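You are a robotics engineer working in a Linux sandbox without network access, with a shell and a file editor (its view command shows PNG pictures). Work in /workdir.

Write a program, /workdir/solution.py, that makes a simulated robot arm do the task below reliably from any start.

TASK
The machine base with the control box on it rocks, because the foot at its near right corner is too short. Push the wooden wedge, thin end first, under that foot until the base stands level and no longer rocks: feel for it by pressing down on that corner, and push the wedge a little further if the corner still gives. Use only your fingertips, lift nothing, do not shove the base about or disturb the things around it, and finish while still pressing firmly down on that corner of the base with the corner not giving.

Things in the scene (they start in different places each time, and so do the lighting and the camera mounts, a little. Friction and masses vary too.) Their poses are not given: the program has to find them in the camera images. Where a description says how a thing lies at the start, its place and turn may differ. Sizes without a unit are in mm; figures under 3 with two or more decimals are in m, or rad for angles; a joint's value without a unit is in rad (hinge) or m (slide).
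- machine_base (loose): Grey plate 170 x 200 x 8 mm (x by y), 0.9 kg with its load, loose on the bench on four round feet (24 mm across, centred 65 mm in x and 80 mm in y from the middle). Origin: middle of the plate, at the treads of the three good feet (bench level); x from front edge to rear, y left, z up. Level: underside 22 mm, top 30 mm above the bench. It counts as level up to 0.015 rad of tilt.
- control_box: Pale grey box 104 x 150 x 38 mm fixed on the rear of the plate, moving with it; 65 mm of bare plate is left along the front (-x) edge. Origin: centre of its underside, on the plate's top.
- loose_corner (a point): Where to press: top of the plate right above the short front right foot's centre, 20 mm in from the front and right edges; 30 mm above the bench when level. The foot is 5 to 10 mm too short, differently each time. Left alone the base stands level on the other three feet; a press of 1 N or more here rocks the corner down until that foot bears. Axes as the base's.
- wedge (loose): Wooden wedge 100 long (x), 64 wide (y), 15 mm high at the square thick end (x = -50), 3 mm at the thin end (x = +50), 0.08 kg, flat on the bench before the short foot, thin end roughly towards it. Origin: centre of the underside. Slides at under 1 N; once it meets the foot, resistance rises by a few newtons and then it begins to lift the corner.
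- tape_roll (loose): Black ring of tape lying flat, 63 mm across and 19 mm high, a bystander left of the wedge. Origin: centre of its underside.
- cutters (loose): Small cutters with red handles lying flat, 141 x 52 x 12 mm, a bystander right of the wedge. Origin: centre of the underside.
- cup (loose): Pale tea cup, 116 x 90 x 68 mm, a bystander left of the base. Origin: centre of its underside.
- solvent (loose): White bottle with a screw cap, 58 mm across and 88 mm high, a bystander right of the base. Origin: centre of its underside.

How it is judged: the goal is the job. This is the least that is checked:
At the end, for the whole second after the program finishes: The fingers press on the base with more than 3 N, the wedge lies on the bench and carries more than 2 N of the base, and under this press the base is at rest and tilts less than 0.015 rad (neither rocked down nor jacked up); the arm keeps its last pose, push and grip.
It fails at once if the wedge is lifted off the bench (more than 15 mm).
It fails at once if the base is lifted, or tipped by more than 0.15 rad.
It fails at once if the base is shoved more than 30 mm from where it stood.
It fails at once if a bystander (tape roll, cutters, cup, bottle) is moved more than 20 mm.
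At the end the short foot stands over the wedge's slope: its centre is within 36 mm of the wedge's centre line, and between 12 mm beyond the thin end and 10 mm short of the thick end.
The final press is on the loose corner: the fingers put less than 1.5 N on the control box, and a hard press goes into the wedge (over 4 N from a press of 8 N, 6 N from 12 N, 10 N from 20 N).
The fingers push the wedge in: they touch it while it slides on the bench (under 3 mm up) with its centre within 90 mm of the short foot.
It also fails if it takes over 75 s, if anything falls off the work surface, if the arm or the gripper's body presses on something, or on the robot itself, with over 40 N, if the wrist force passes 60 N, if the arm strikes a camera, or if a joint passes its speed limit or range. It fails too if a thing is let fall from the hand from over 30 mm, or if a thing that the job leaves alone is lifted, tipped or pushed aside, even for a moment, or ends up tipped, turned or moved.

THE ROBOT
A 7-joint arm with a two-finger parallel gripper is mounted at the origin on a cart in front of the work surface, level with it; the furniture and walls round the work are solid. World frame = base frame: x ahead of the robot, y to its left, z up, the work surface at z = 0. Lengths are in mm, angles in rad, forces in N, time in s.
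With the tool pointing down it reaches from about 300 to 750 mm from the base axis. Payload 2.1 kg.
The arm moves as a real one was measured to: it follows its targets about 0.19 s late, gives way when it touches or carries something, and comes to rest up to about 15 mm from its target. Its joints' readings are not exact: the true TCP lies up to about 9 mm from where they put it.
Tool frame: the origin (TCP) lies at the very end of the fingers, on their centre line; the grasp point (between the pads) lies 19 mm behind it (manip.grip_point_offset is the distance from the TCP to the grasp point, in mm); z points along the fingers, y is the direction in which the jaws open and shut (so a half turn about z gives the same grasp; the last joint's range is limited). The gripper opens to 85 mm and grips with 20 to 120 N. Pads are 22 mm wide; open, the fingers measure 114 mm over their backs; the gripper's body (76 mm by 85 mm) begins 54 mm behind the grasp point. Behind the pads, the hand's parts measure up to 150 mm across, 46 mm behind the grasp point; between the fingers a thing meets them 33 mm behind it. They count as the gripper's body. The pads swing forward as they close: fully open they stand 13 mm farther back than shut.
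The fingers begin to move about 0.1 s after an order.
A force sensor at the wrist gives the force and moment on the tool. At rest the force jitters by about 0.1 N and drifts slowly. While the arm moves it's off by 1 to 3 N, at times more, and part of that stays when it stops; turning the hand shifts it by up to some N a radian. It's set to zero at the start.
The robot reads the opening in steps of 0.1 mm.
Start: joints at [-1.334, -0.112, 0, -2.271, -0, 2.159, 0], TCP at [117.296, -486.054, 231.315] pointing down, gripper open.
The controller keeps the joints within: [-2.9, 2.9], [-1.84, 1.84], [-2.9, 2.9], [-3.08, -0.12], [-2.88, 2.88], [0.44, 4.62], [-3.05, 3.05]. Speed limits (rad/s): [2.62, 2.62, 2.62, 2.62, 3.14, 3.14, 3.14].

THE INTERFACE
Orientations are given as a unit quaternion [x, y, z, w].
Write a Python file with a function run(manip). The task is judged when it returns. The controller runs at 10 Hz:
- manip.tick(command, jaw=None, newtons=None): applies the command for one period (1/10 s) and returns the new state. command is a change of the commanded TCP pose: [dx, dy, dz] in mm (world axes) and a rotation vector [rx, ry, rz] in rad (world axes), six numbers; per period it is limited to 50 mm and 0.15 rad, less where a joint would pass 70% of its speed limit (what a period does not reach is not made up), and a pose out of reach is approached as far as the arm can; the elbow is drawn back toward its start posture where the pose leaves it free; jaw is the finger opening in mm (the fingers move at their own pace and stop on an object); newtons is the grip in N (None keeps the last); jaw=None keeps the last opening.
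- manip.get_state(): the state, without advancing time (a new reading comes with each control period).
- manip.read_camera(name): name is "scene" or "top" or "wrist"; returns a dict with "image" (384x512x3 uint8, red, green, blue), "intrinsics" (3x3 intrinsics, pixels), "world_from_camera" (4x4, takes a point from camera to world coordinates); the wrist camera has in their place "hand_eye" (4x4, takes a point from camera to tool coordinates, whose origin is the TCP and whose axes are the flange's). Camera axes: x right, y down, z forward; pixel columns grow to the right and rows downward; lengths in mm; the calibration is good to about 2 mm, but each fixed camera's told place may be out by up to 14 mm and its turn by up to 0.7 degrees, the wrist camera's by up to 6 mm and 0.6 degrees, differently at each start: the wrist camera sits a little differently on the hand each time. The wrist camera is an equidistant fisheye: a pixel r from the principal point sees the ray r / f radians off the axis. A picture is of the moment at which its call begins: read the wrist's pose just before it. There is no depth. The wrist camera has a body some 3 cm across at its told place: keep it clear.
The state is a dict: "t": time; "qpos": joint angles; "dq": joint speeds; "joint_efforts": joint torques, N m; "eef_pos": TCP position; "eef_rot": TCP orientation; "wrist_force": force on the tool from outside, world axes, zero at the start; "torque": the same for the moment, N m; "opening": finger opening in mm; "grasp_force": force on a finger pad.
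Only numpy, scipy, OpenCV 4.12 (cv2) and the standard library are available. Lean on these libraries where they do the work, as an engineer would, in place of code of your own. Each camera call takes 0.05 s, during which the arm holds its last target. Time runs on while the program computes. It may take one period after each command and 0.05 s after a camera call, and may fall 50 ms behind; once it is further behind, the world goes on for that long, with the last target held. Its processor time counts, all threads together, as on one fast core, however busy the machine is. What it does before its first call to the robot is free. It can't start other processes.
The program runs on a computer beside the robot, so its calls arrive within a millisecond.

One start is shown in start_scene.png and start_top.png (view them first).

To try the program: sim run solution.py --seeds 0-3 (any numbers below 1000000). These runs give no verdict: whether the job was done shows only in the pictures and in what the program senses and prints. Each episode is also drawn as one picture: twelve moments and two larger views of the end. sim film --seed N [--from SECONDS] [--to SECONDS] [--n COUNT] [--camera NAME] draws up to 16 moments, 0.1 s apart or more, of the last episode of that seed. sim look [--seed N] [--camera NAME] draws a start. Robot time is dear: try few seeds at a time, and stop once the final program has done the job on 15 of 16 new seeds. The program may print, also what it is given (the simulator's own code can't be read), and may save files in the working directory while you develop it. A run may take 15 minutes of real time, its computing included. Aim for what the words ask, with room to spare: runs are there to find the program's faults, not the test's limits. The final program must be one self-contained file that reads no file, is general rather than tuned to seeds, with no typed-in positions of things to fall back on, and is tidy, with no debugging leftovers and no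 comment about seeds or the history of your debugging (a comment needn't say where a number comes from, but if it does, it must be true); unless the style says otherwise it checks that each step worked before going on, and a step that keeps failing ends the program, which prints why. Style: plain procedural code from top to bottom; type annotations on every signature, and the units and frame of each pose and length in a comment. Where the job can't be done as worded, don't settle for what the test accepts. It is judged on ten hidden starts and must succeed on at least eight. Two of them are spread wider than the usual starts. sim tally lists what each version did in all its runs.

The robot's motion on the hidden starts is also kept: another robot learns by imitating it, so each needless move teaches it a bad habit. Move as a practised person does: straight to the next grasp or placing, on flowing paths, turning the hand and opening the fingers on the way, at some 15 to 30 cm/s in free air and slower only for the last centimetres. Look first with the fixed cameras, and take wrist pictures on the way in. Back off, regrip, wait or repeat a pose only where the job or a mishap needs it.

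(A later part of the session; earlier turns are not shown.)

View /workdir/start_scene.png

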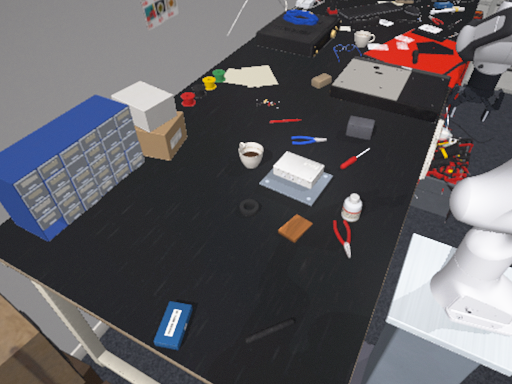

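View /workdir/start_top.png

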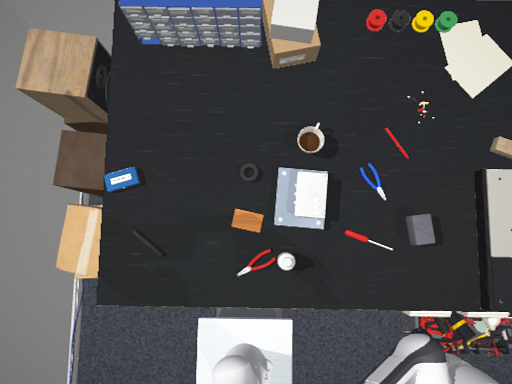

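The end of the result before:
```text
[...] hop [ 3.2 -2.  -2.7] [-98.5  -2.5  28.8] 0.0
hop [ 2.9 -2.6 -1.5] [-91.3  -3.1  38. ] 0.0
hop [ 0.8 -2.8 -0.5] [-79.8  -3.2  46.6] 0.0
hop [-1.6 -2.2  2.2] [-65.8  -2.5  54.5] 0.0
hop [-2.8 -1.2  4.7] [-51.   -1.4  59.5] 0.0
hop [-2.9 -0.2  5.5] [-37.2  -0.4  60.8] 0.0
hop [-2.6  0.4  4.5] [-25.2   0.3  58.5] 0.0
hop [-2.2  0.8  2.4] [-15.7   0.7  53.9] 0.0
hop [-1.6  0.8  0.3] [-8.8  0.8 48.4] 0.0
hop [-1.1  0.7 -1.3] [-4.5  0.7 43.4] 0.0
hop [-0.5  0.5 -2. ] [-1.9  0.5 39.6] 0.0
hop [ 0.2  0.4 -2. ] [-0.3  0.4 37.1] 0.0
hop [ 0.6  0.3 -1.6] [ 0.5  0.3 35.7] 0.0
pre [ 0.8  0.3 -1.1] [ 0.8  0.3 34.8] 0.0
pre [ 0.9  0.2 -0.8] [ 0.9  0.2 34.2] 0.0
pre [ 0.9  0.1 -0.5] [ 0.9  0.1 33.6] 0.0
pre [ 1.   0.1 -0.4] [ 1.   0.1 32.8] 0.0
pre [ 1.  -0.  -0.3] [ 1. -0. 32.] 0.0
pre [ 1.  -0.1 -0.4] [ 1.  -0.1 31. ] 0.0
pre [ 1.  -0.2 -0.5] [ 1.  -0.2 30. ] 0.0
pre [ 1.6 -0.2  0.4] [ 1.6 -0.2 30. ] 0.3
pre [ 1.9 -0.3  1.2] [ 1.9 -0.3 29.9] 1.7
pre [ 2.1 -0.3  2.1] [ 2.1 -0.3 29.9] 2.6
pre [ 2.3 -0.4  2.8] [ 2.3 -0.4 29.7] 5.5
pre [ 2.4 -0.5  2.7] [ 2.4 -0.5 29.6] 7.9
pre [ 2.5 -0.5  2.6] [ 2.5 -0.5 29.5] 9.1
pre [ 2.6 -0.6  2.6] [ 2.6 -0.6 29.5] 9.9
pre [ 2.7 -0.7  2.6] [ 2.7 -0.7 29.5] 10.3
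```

```bash
cd /workdir; sim run solution.py --seeds 200-207; cat > dev/ends.py <<'E'
import sys,glob,cv2,numpy as np,os
T=[]
for s in range(int(sys.argv[1]),int(sys.argv[2])+1):
    f=max(glob.glob(f'pics/film_*_{s}.png'),key=os.path.getmtime); im=cv2.imread(f)[675:]
    T.append(cv2.putText(cv2.resize(im,None,fx=.8,fy=.8,interpolation=cv2.INTER_AREA),str(s),(10,50),0,1,(0,255,0),2))
cv2.imwrite('pics/E.png',np.vstack([np.hstack(T[i:i+2]) for i in range(0,len(T),2)]))
E
python3 dev/ends.py 200 207
```

View /workdir/pics/E.png

```text
seed 200: ran (12.15 s, 0.1 s of it while the program computed)
  peaks (forces smoothed over 0.04 s; joint_speed as a share of its limit): {'wrist_N': 11.2, 'joint_speed': 0.43}
  printed:
    Done: after push 1 the corner gives 0.40 mm under 10 N.
seed 201: ran (10.75 s)
  peaks (forces smoothed over 0.04 s; joint_speed as a share of its limit): {'wrist_N': 13.88, 'joint_speed': 0.45}
  printed:
    Done: after push 1 the corner gives 0.43 mm under 10 N.
seed 202: ran (11.95 s, 0.1 s of it while the program computed)
  peaks (forces smoothed over 0.04 s; joint_speed as a share of its limit): {'wrist_N': 10.18, 'joint_speed': 0.47}
  printed:
    Done: after push 1 the corner gives 0.49 mm under 10 N.
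seed 203: ran (12.6 s, 0.05 s of it while the program computed)
  peaks (forces smoothed over 0.04 s; joint_speed as a share of its limit): {'wrist_N': 9.83, 'joint_speed': 0.21}
  printed:
    Done: after push 1 the corner gives 0.49 mm under 10 N.
seed 204: ran (12.85 s)
  peaks (forces smoothed over 0.04 s; joint_speed as a share of its limit): {'wrist_N': 10.29, 'joint_speed': 0.3}
  printed:
    Done: after push 1 the corner gives 0.39 mm under 10 N.
seed 205: ran (11.95 s)
  peaks (forces smoothed over 0.04 s; joint_speed as a share of its limit): {'wrist_N': 10.45, 'joint_speed': 0.27}
  printed:
    Done: after push 1 the corner gives 0.36 mm under 10 N.
seed 206: ran (11.9 s, 0.05 s of it while the program computed)
  peaks (forces smoothed over 0.04 s; joint_speed as a share of its limit): {'wrist_N': 14.98, 'joint_speed': 0.25}
  printed:
    Done: after push 1 the corner gives 0.32 mm under 10 N.
seed 207: ran (12.62 s, 0.07 s of it while the program computed)
  peaks (forces smoothed over 0.04 s; joint_speed as a share of its limit): {'wrist_N': 10.04, 'joint_speed': 0.28}
  printed:
    Done: after push 1 the corner gives 0.40 mm under 10 N.
seed 200 drawn, picture: /workdir/pics/film_27_200.png
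seed 201 drawn, picture: /workdir/pics/film_27_201.png
seed 202 drawn, picture: /workdir/pics/film_27_202.png
seed 203 drawn, picture: /workdir/pics/film_27_203.png
seed 204 drawn, picture: /workdir/pics/film_27_204.png
seed 205 drawn, picture: /workdir/pics/film_27_205.png
seed 206 drawn, picture: /workdir/pics/film_27_206.png
seed 207 drawn, picture: /workdir/pics/film_27_207.png
8 run
```

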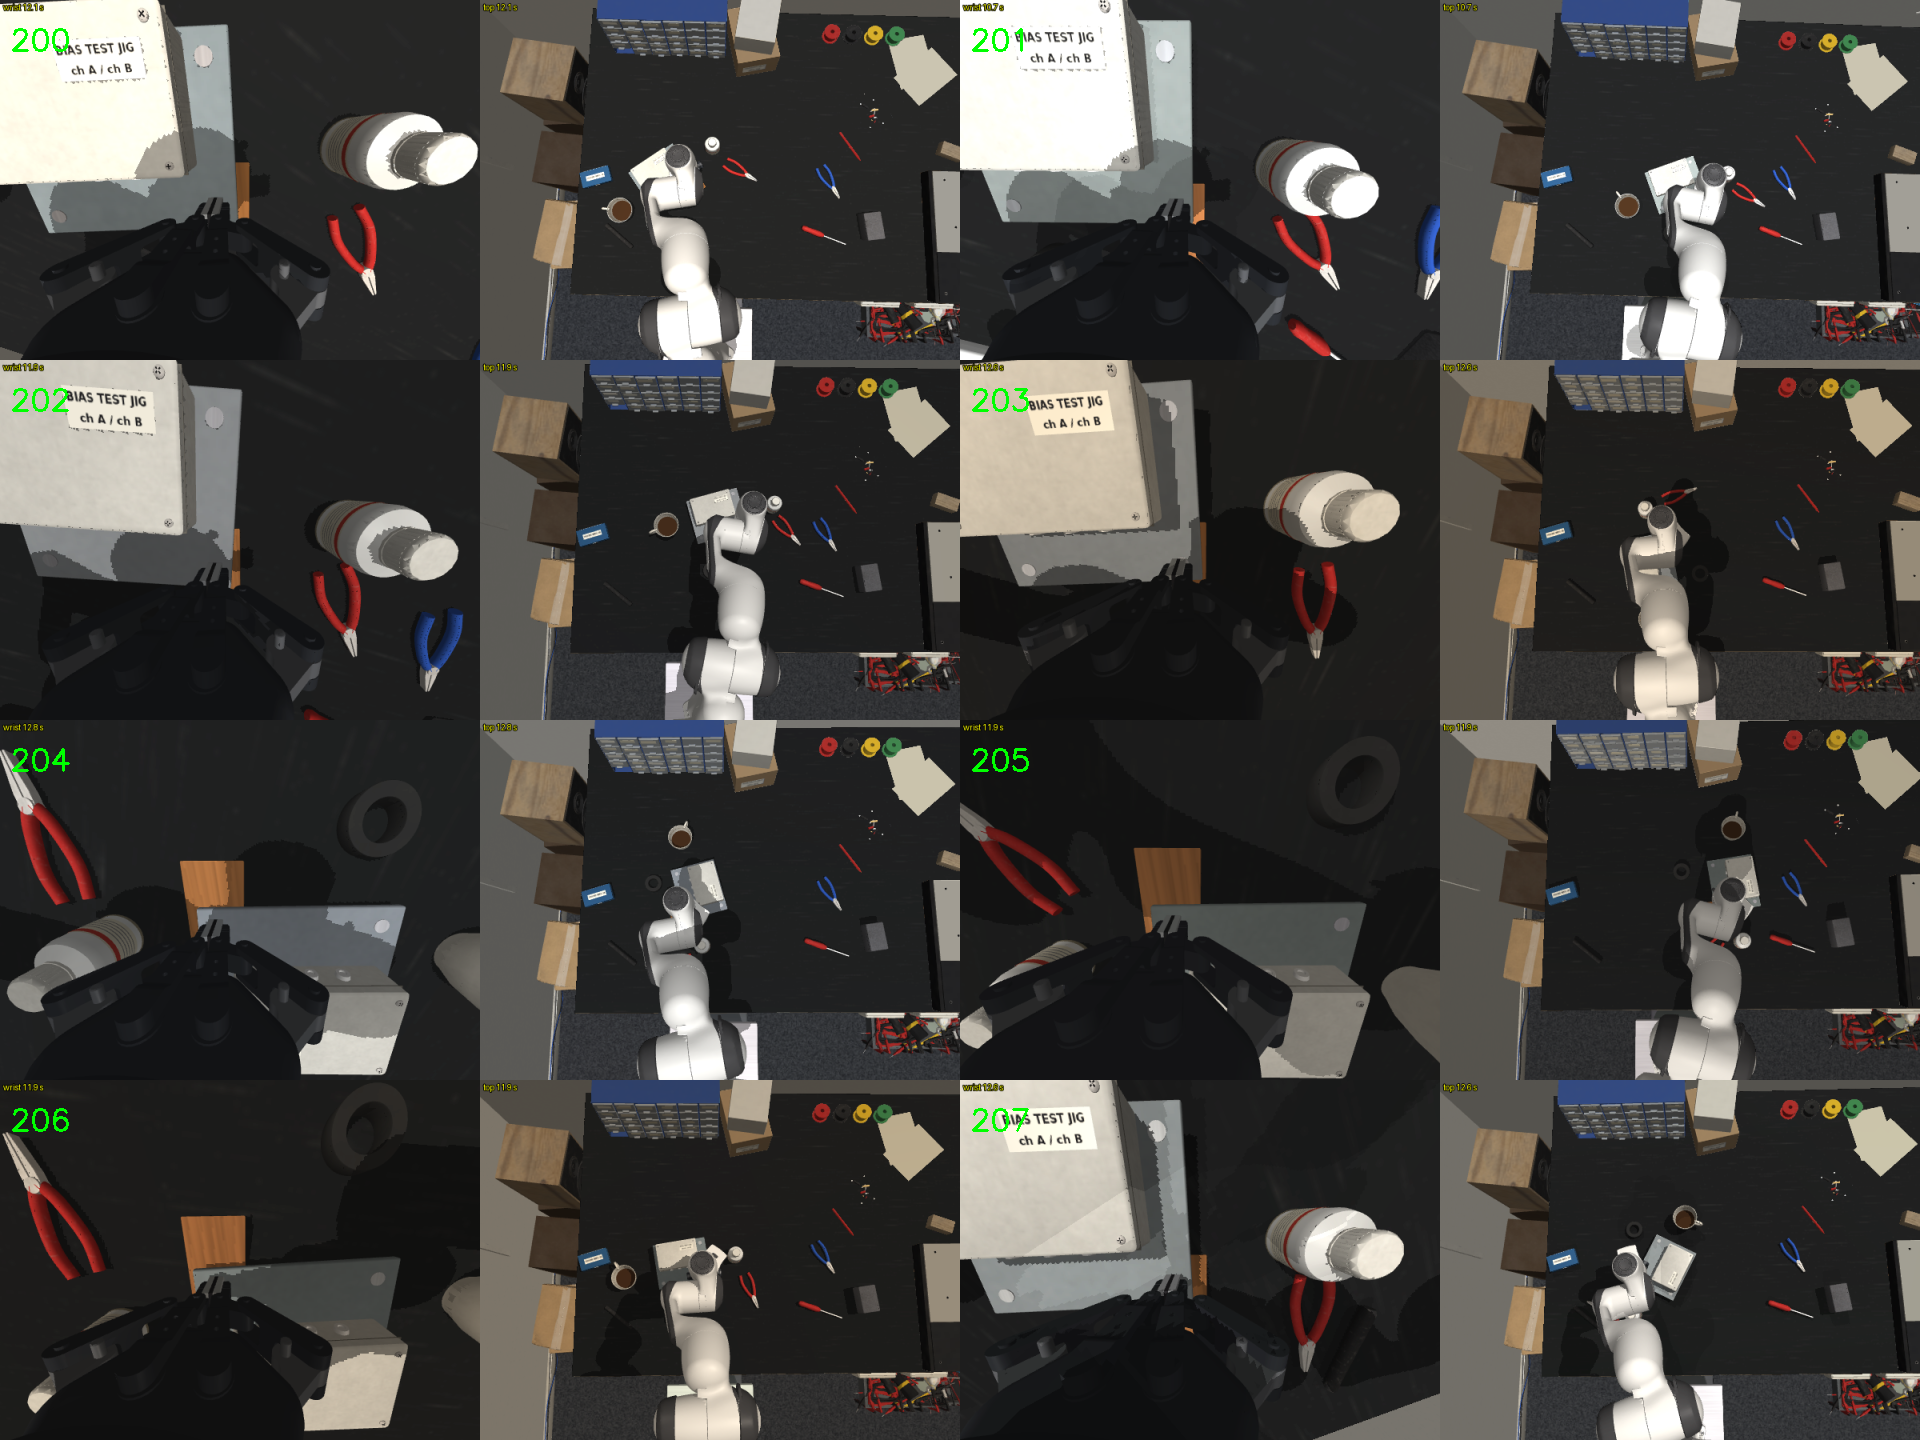

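```bash
cd /workdir; sim film --seed 205 --from 3.2 --to 11 --n 16 --camera wrist; sim tally; awk 'length>120' solution.py; grep -n "def sight_wedge" -A 18 solution.py; grep -n "def press_corner" -A 26 solution.py
```

```text
picture: /workdir/pics/part_0_205.png
version 1, dev/grab.py: 8 runs, on seeds 0-7; peak wrist force 0 N, highest fall 0 mm, largest shift of a thing to be left alone 0 mm
version 2, dev/exp1.py: 1 runs, on seeds 4; peak wrist force 12 N, highest fall 0 mm, largest shift of a thing to be left alone 0 mm
version 3, dev/t.py: 2 runs, on seeds 0-1; peak wrist force 19 N, highest fall 0 mm, largest shift of a thing to be left alone 4 mm
version 4, dev/t.py: 2 runs, on seeds 2-3; peak wrist force 12 N, highest fall 0 mm, largest shift of a thing to be left alone 0 mm
version 5, dev/t.py: 4 runs, on seeds 4-7; peak wrist force 12 N, highest fall 0 mm, largest shift of a thing to be left alone 1 mm
version 6, dev/t.py: 2 runs, on seeds 4,114; peak wrist force 11 N, highest fall 0 mm, largest shift of a thing to be left alone 1 mm
version 7, solution.py as it stands: 8 runs, on seeds 200-207; peak wrist force 15 N, highest fall 0 mm, largest shift of a thing to be left alone 0 mm
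294:def sight_wedge(arm: Arm, wedge: np.ndarray) -> np.ndarray | None:
295-    """How far (mm, world) the wrist camera finds the wedge from its supposed pose (world), or None."""
296-    shot = arm.manip.read_camera("wrist")
297-    camera = wrist_camera(shot, arm.state["eef_pos"], Rotation.from_quat(arm.state["eef_rot"]))
298-    supposed = np.r_[wedge[:2], WEDGE_MEAN_TOP]
299-    grid = plane_grid(supposed, 120.0, 1.2)
300-    view = plan_view(shot, camera, grid)
301-    # Overexposure bleaches the wood, so its brightness is tried as well as its colour.
302-    patches = rectangles(orangeness(view), grid, WEDGE_SIZE) + rectangles(view[..., 0], grid, WEDGE_SIZE)
303-    for _, centre, angle in sorted(patches, key=lambda patch: patch[0]):
304-        error = centre - supposed
305-        askew = abs(wrap(angle - wedge[2], -np.pi / 2))
306-        whole = view_margin(shot, camera, place(wedge, WEDGE_VERTICES) + error) > -5.0
307-        if whole and askew < 0.15 and np.linalg.norm(error) < 60.0:
308-            return error
309-    return None
310-
311-
312-# ---------------------------------------------------------------- the steps
433:def press_corner(arm: Arm, corner: np.ndarray) -> float:
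434-    """Press on `corner` (mm, world) and stay pressing; return how far (mm) it gave."""
435-    forces, heights = [arm.state["wrist_force"][2]], [tip_height(arm.state)]
436-    press, felt = None, 0.0  # N
437-    for _ in range(50):
438-        if press is None and felt < 3 * TOUCH_FORCE:
439-            step(arm, arm.wanted[-1] - 0.9 * UP, arm.yaw)
440-        else:
441-            press = (press or 0.0) + 0.35 * (PRESS_FORCE - felt)
442-            step(arm, arm.wanted[-1], arm.yaw, press=press)
443-        forces.append(arm.state["wrist_force"][2])
444-        heights.append(tip_height(arm.state))
445-        unloaded = np.median(forces[:5])
446-        felt = forces[-1] - unloaded
447-        if min(forces[-3:]) - unloaded > 0.85 * PRESS_FORCE and np.ptp(heights[-3:]) < 0.1:
448-            loads = np.array(forces) - unloaded
449-            lasting_touch = np.flatnonzero(loads < TOUCH_FORCE)[-1] + 1
450-            clear_touch = np.argmax(loads > 3 * TOUCH_FORCE)
451-            # A first touch far below the plate's level top was felt too late.
452-            return max(heights[lasting_touch], heights[clear_touch], corner[2] - 2.0) - heights[-1]
453-        if heights[-1] < corner[2] - FOOT_GAPS[1] - 3.0:
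454-            raise StepFailed("the fingers missed the corner")
455-    raise StepFailed("the press on the corner did not come to rest")
456-
457-
458-def hop_to_wedge(arm: Arm, pushed_to: np.ndarray) -> None:
459-    """Let go of the corner and arc back to a little behind `pushed_to` (mm, world), spreading the fingers."""
```

View /workdir/pics/part_0_205.png

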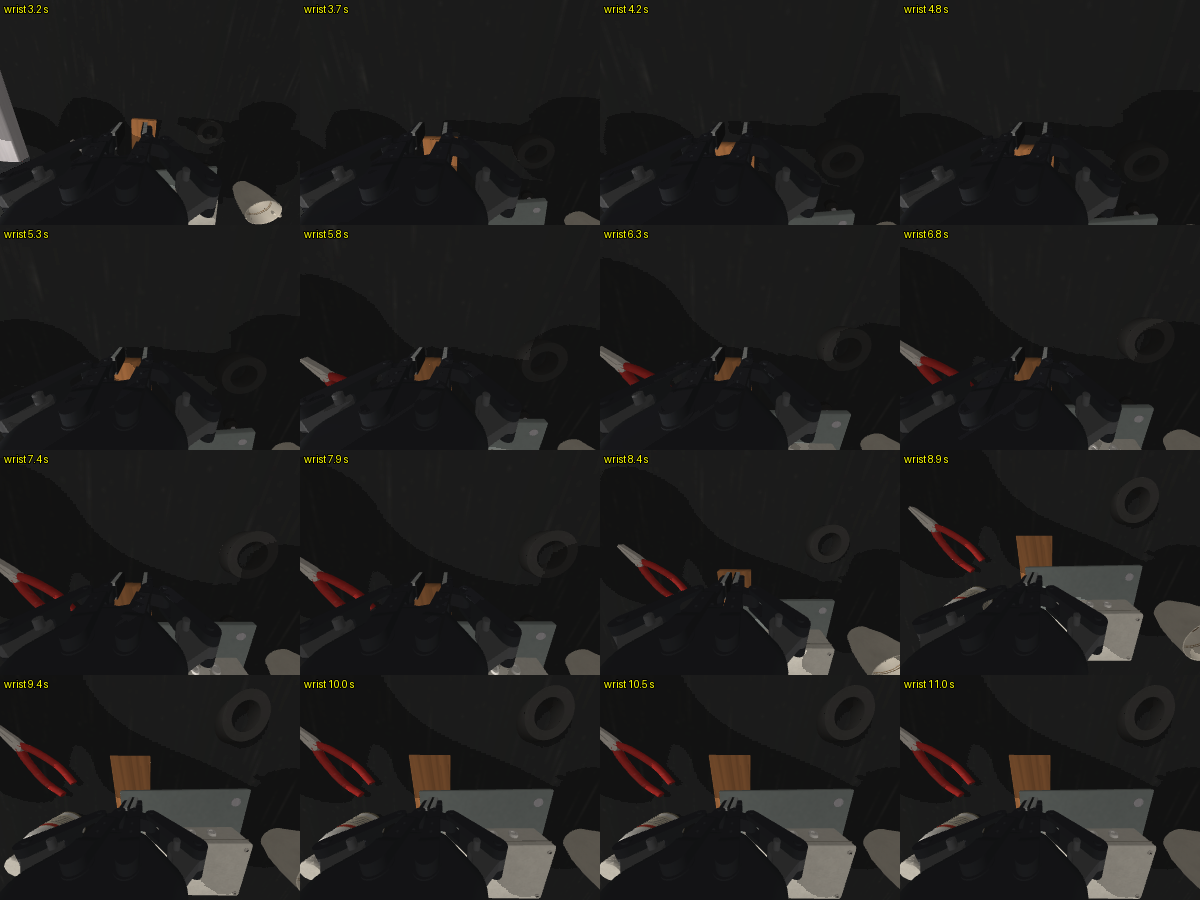

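```bash
cd /workdir; sim run solution.py --seeds 208-215 | grep -v drawn; python3 dev/ends.py 208 215; sim tally | tail -1
```

View /workdir/pics/E.png

```text
seed 208: ran (12.85 s)
  peaks (forces smoothed over 0.04 s; joint_speed as a share of its limit): {'wrist_N': 10.22, 'joint_speed': 0.28}
  printed:
    Done: after push 1 the corner gives 0.47 mm under 10 N.
seed 209: ran (12.75 s)
  peaks (forces smoothed over 0.04 s; joint_speed as a share of its limit): {'wrist_N': 10.33, 'joint_speed': 0.31}
  printed:
    Done: after push 1 the corner gives 0.48 mm under 10 N.
seed 210: ran (10.93 s, 0.08 s of it while the program computed)
  peaks (forces smoothed over 0.04 s; joint_speed as a share of its limit): {'wrist_N': 12.81, 'joint_speed': 0.22}
  printed:
    Done: after push 1 the corner gives 0.35 mm under 10 N.
seed 211: ran (13.11 s, 0.06 s of it while the program computed)
  peaks (forces smoothed over 0.04 s; joint_speed as a share of its limit): {'wrist_N': 10.39, 'joint_speed': 0.29}
  printed:
    Done: after push 1 the corner gives 0.52 mm under 10 N.
seed 212: ran (12.45 s)
  peaks (forces smoothed over 0.04 s; joint_speed as a share of its limit): {'wrist_N': 10.06, 'joint_speed': 0.39}
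  printed:
    Done: after push 1 the corner gives 0.32 mm under 10 N.
seed 213: ran (11.85 s)
  peaks (forces smoothed over 0.04 s; joint_speed as a share of its limit): {'wrist_N': 10.28, 'joint_speed': 0.29}
  printed:
    Done: after push 1 the corner gives 0.32 mm under 10 N.
seed 214: ran (12.75 s)
  peaks (forces smoothed over 0.04 s; joint_speed as a share of its limit): {'wrist_N': 10.35, 'joint_speed': 0.27}
  printed:
    Done: after push 1 the corner gives 0.48 mm under 10 N.
seed 215: ran (11.62 s, 0.07 s of it while the program computed)
  peaks (forces smoothed over 0.04 s; joint_speed as a share of its limit): {'wrist_N': 15.95, 'joint_speed': 0.22}
  printed:
    Done: after push 1 the corner gives 0.30 mm under 10 N.
8 run
version 7, solution.py as it stands: 16 runs, on seeds 200-215; peak wrist force 16 N, highest fall 0 mm, largest shift of a thing to be left alone 0 mm
```

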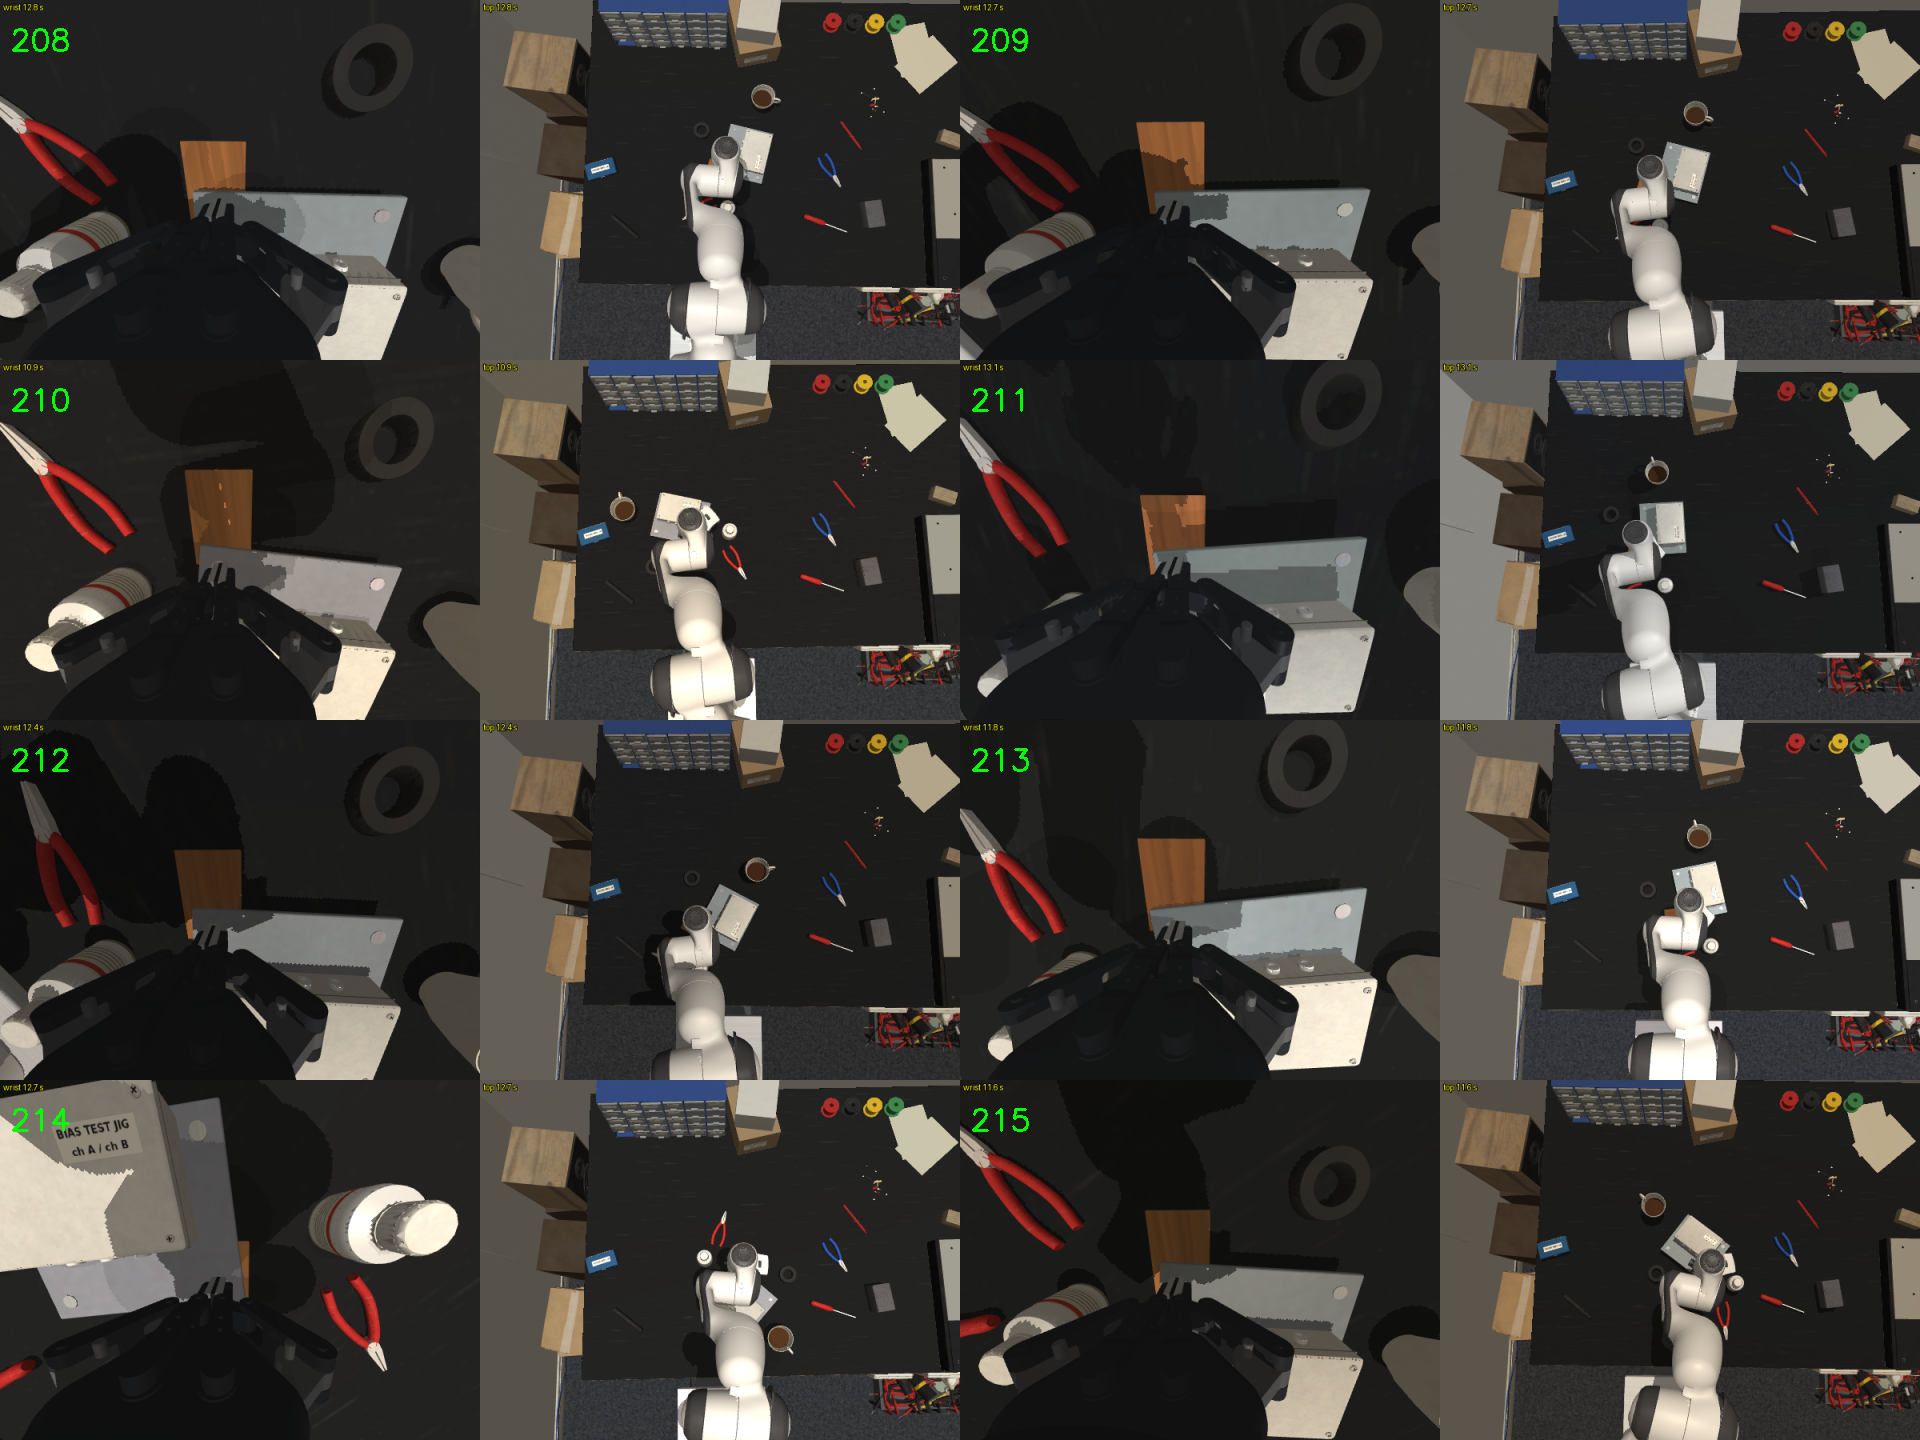

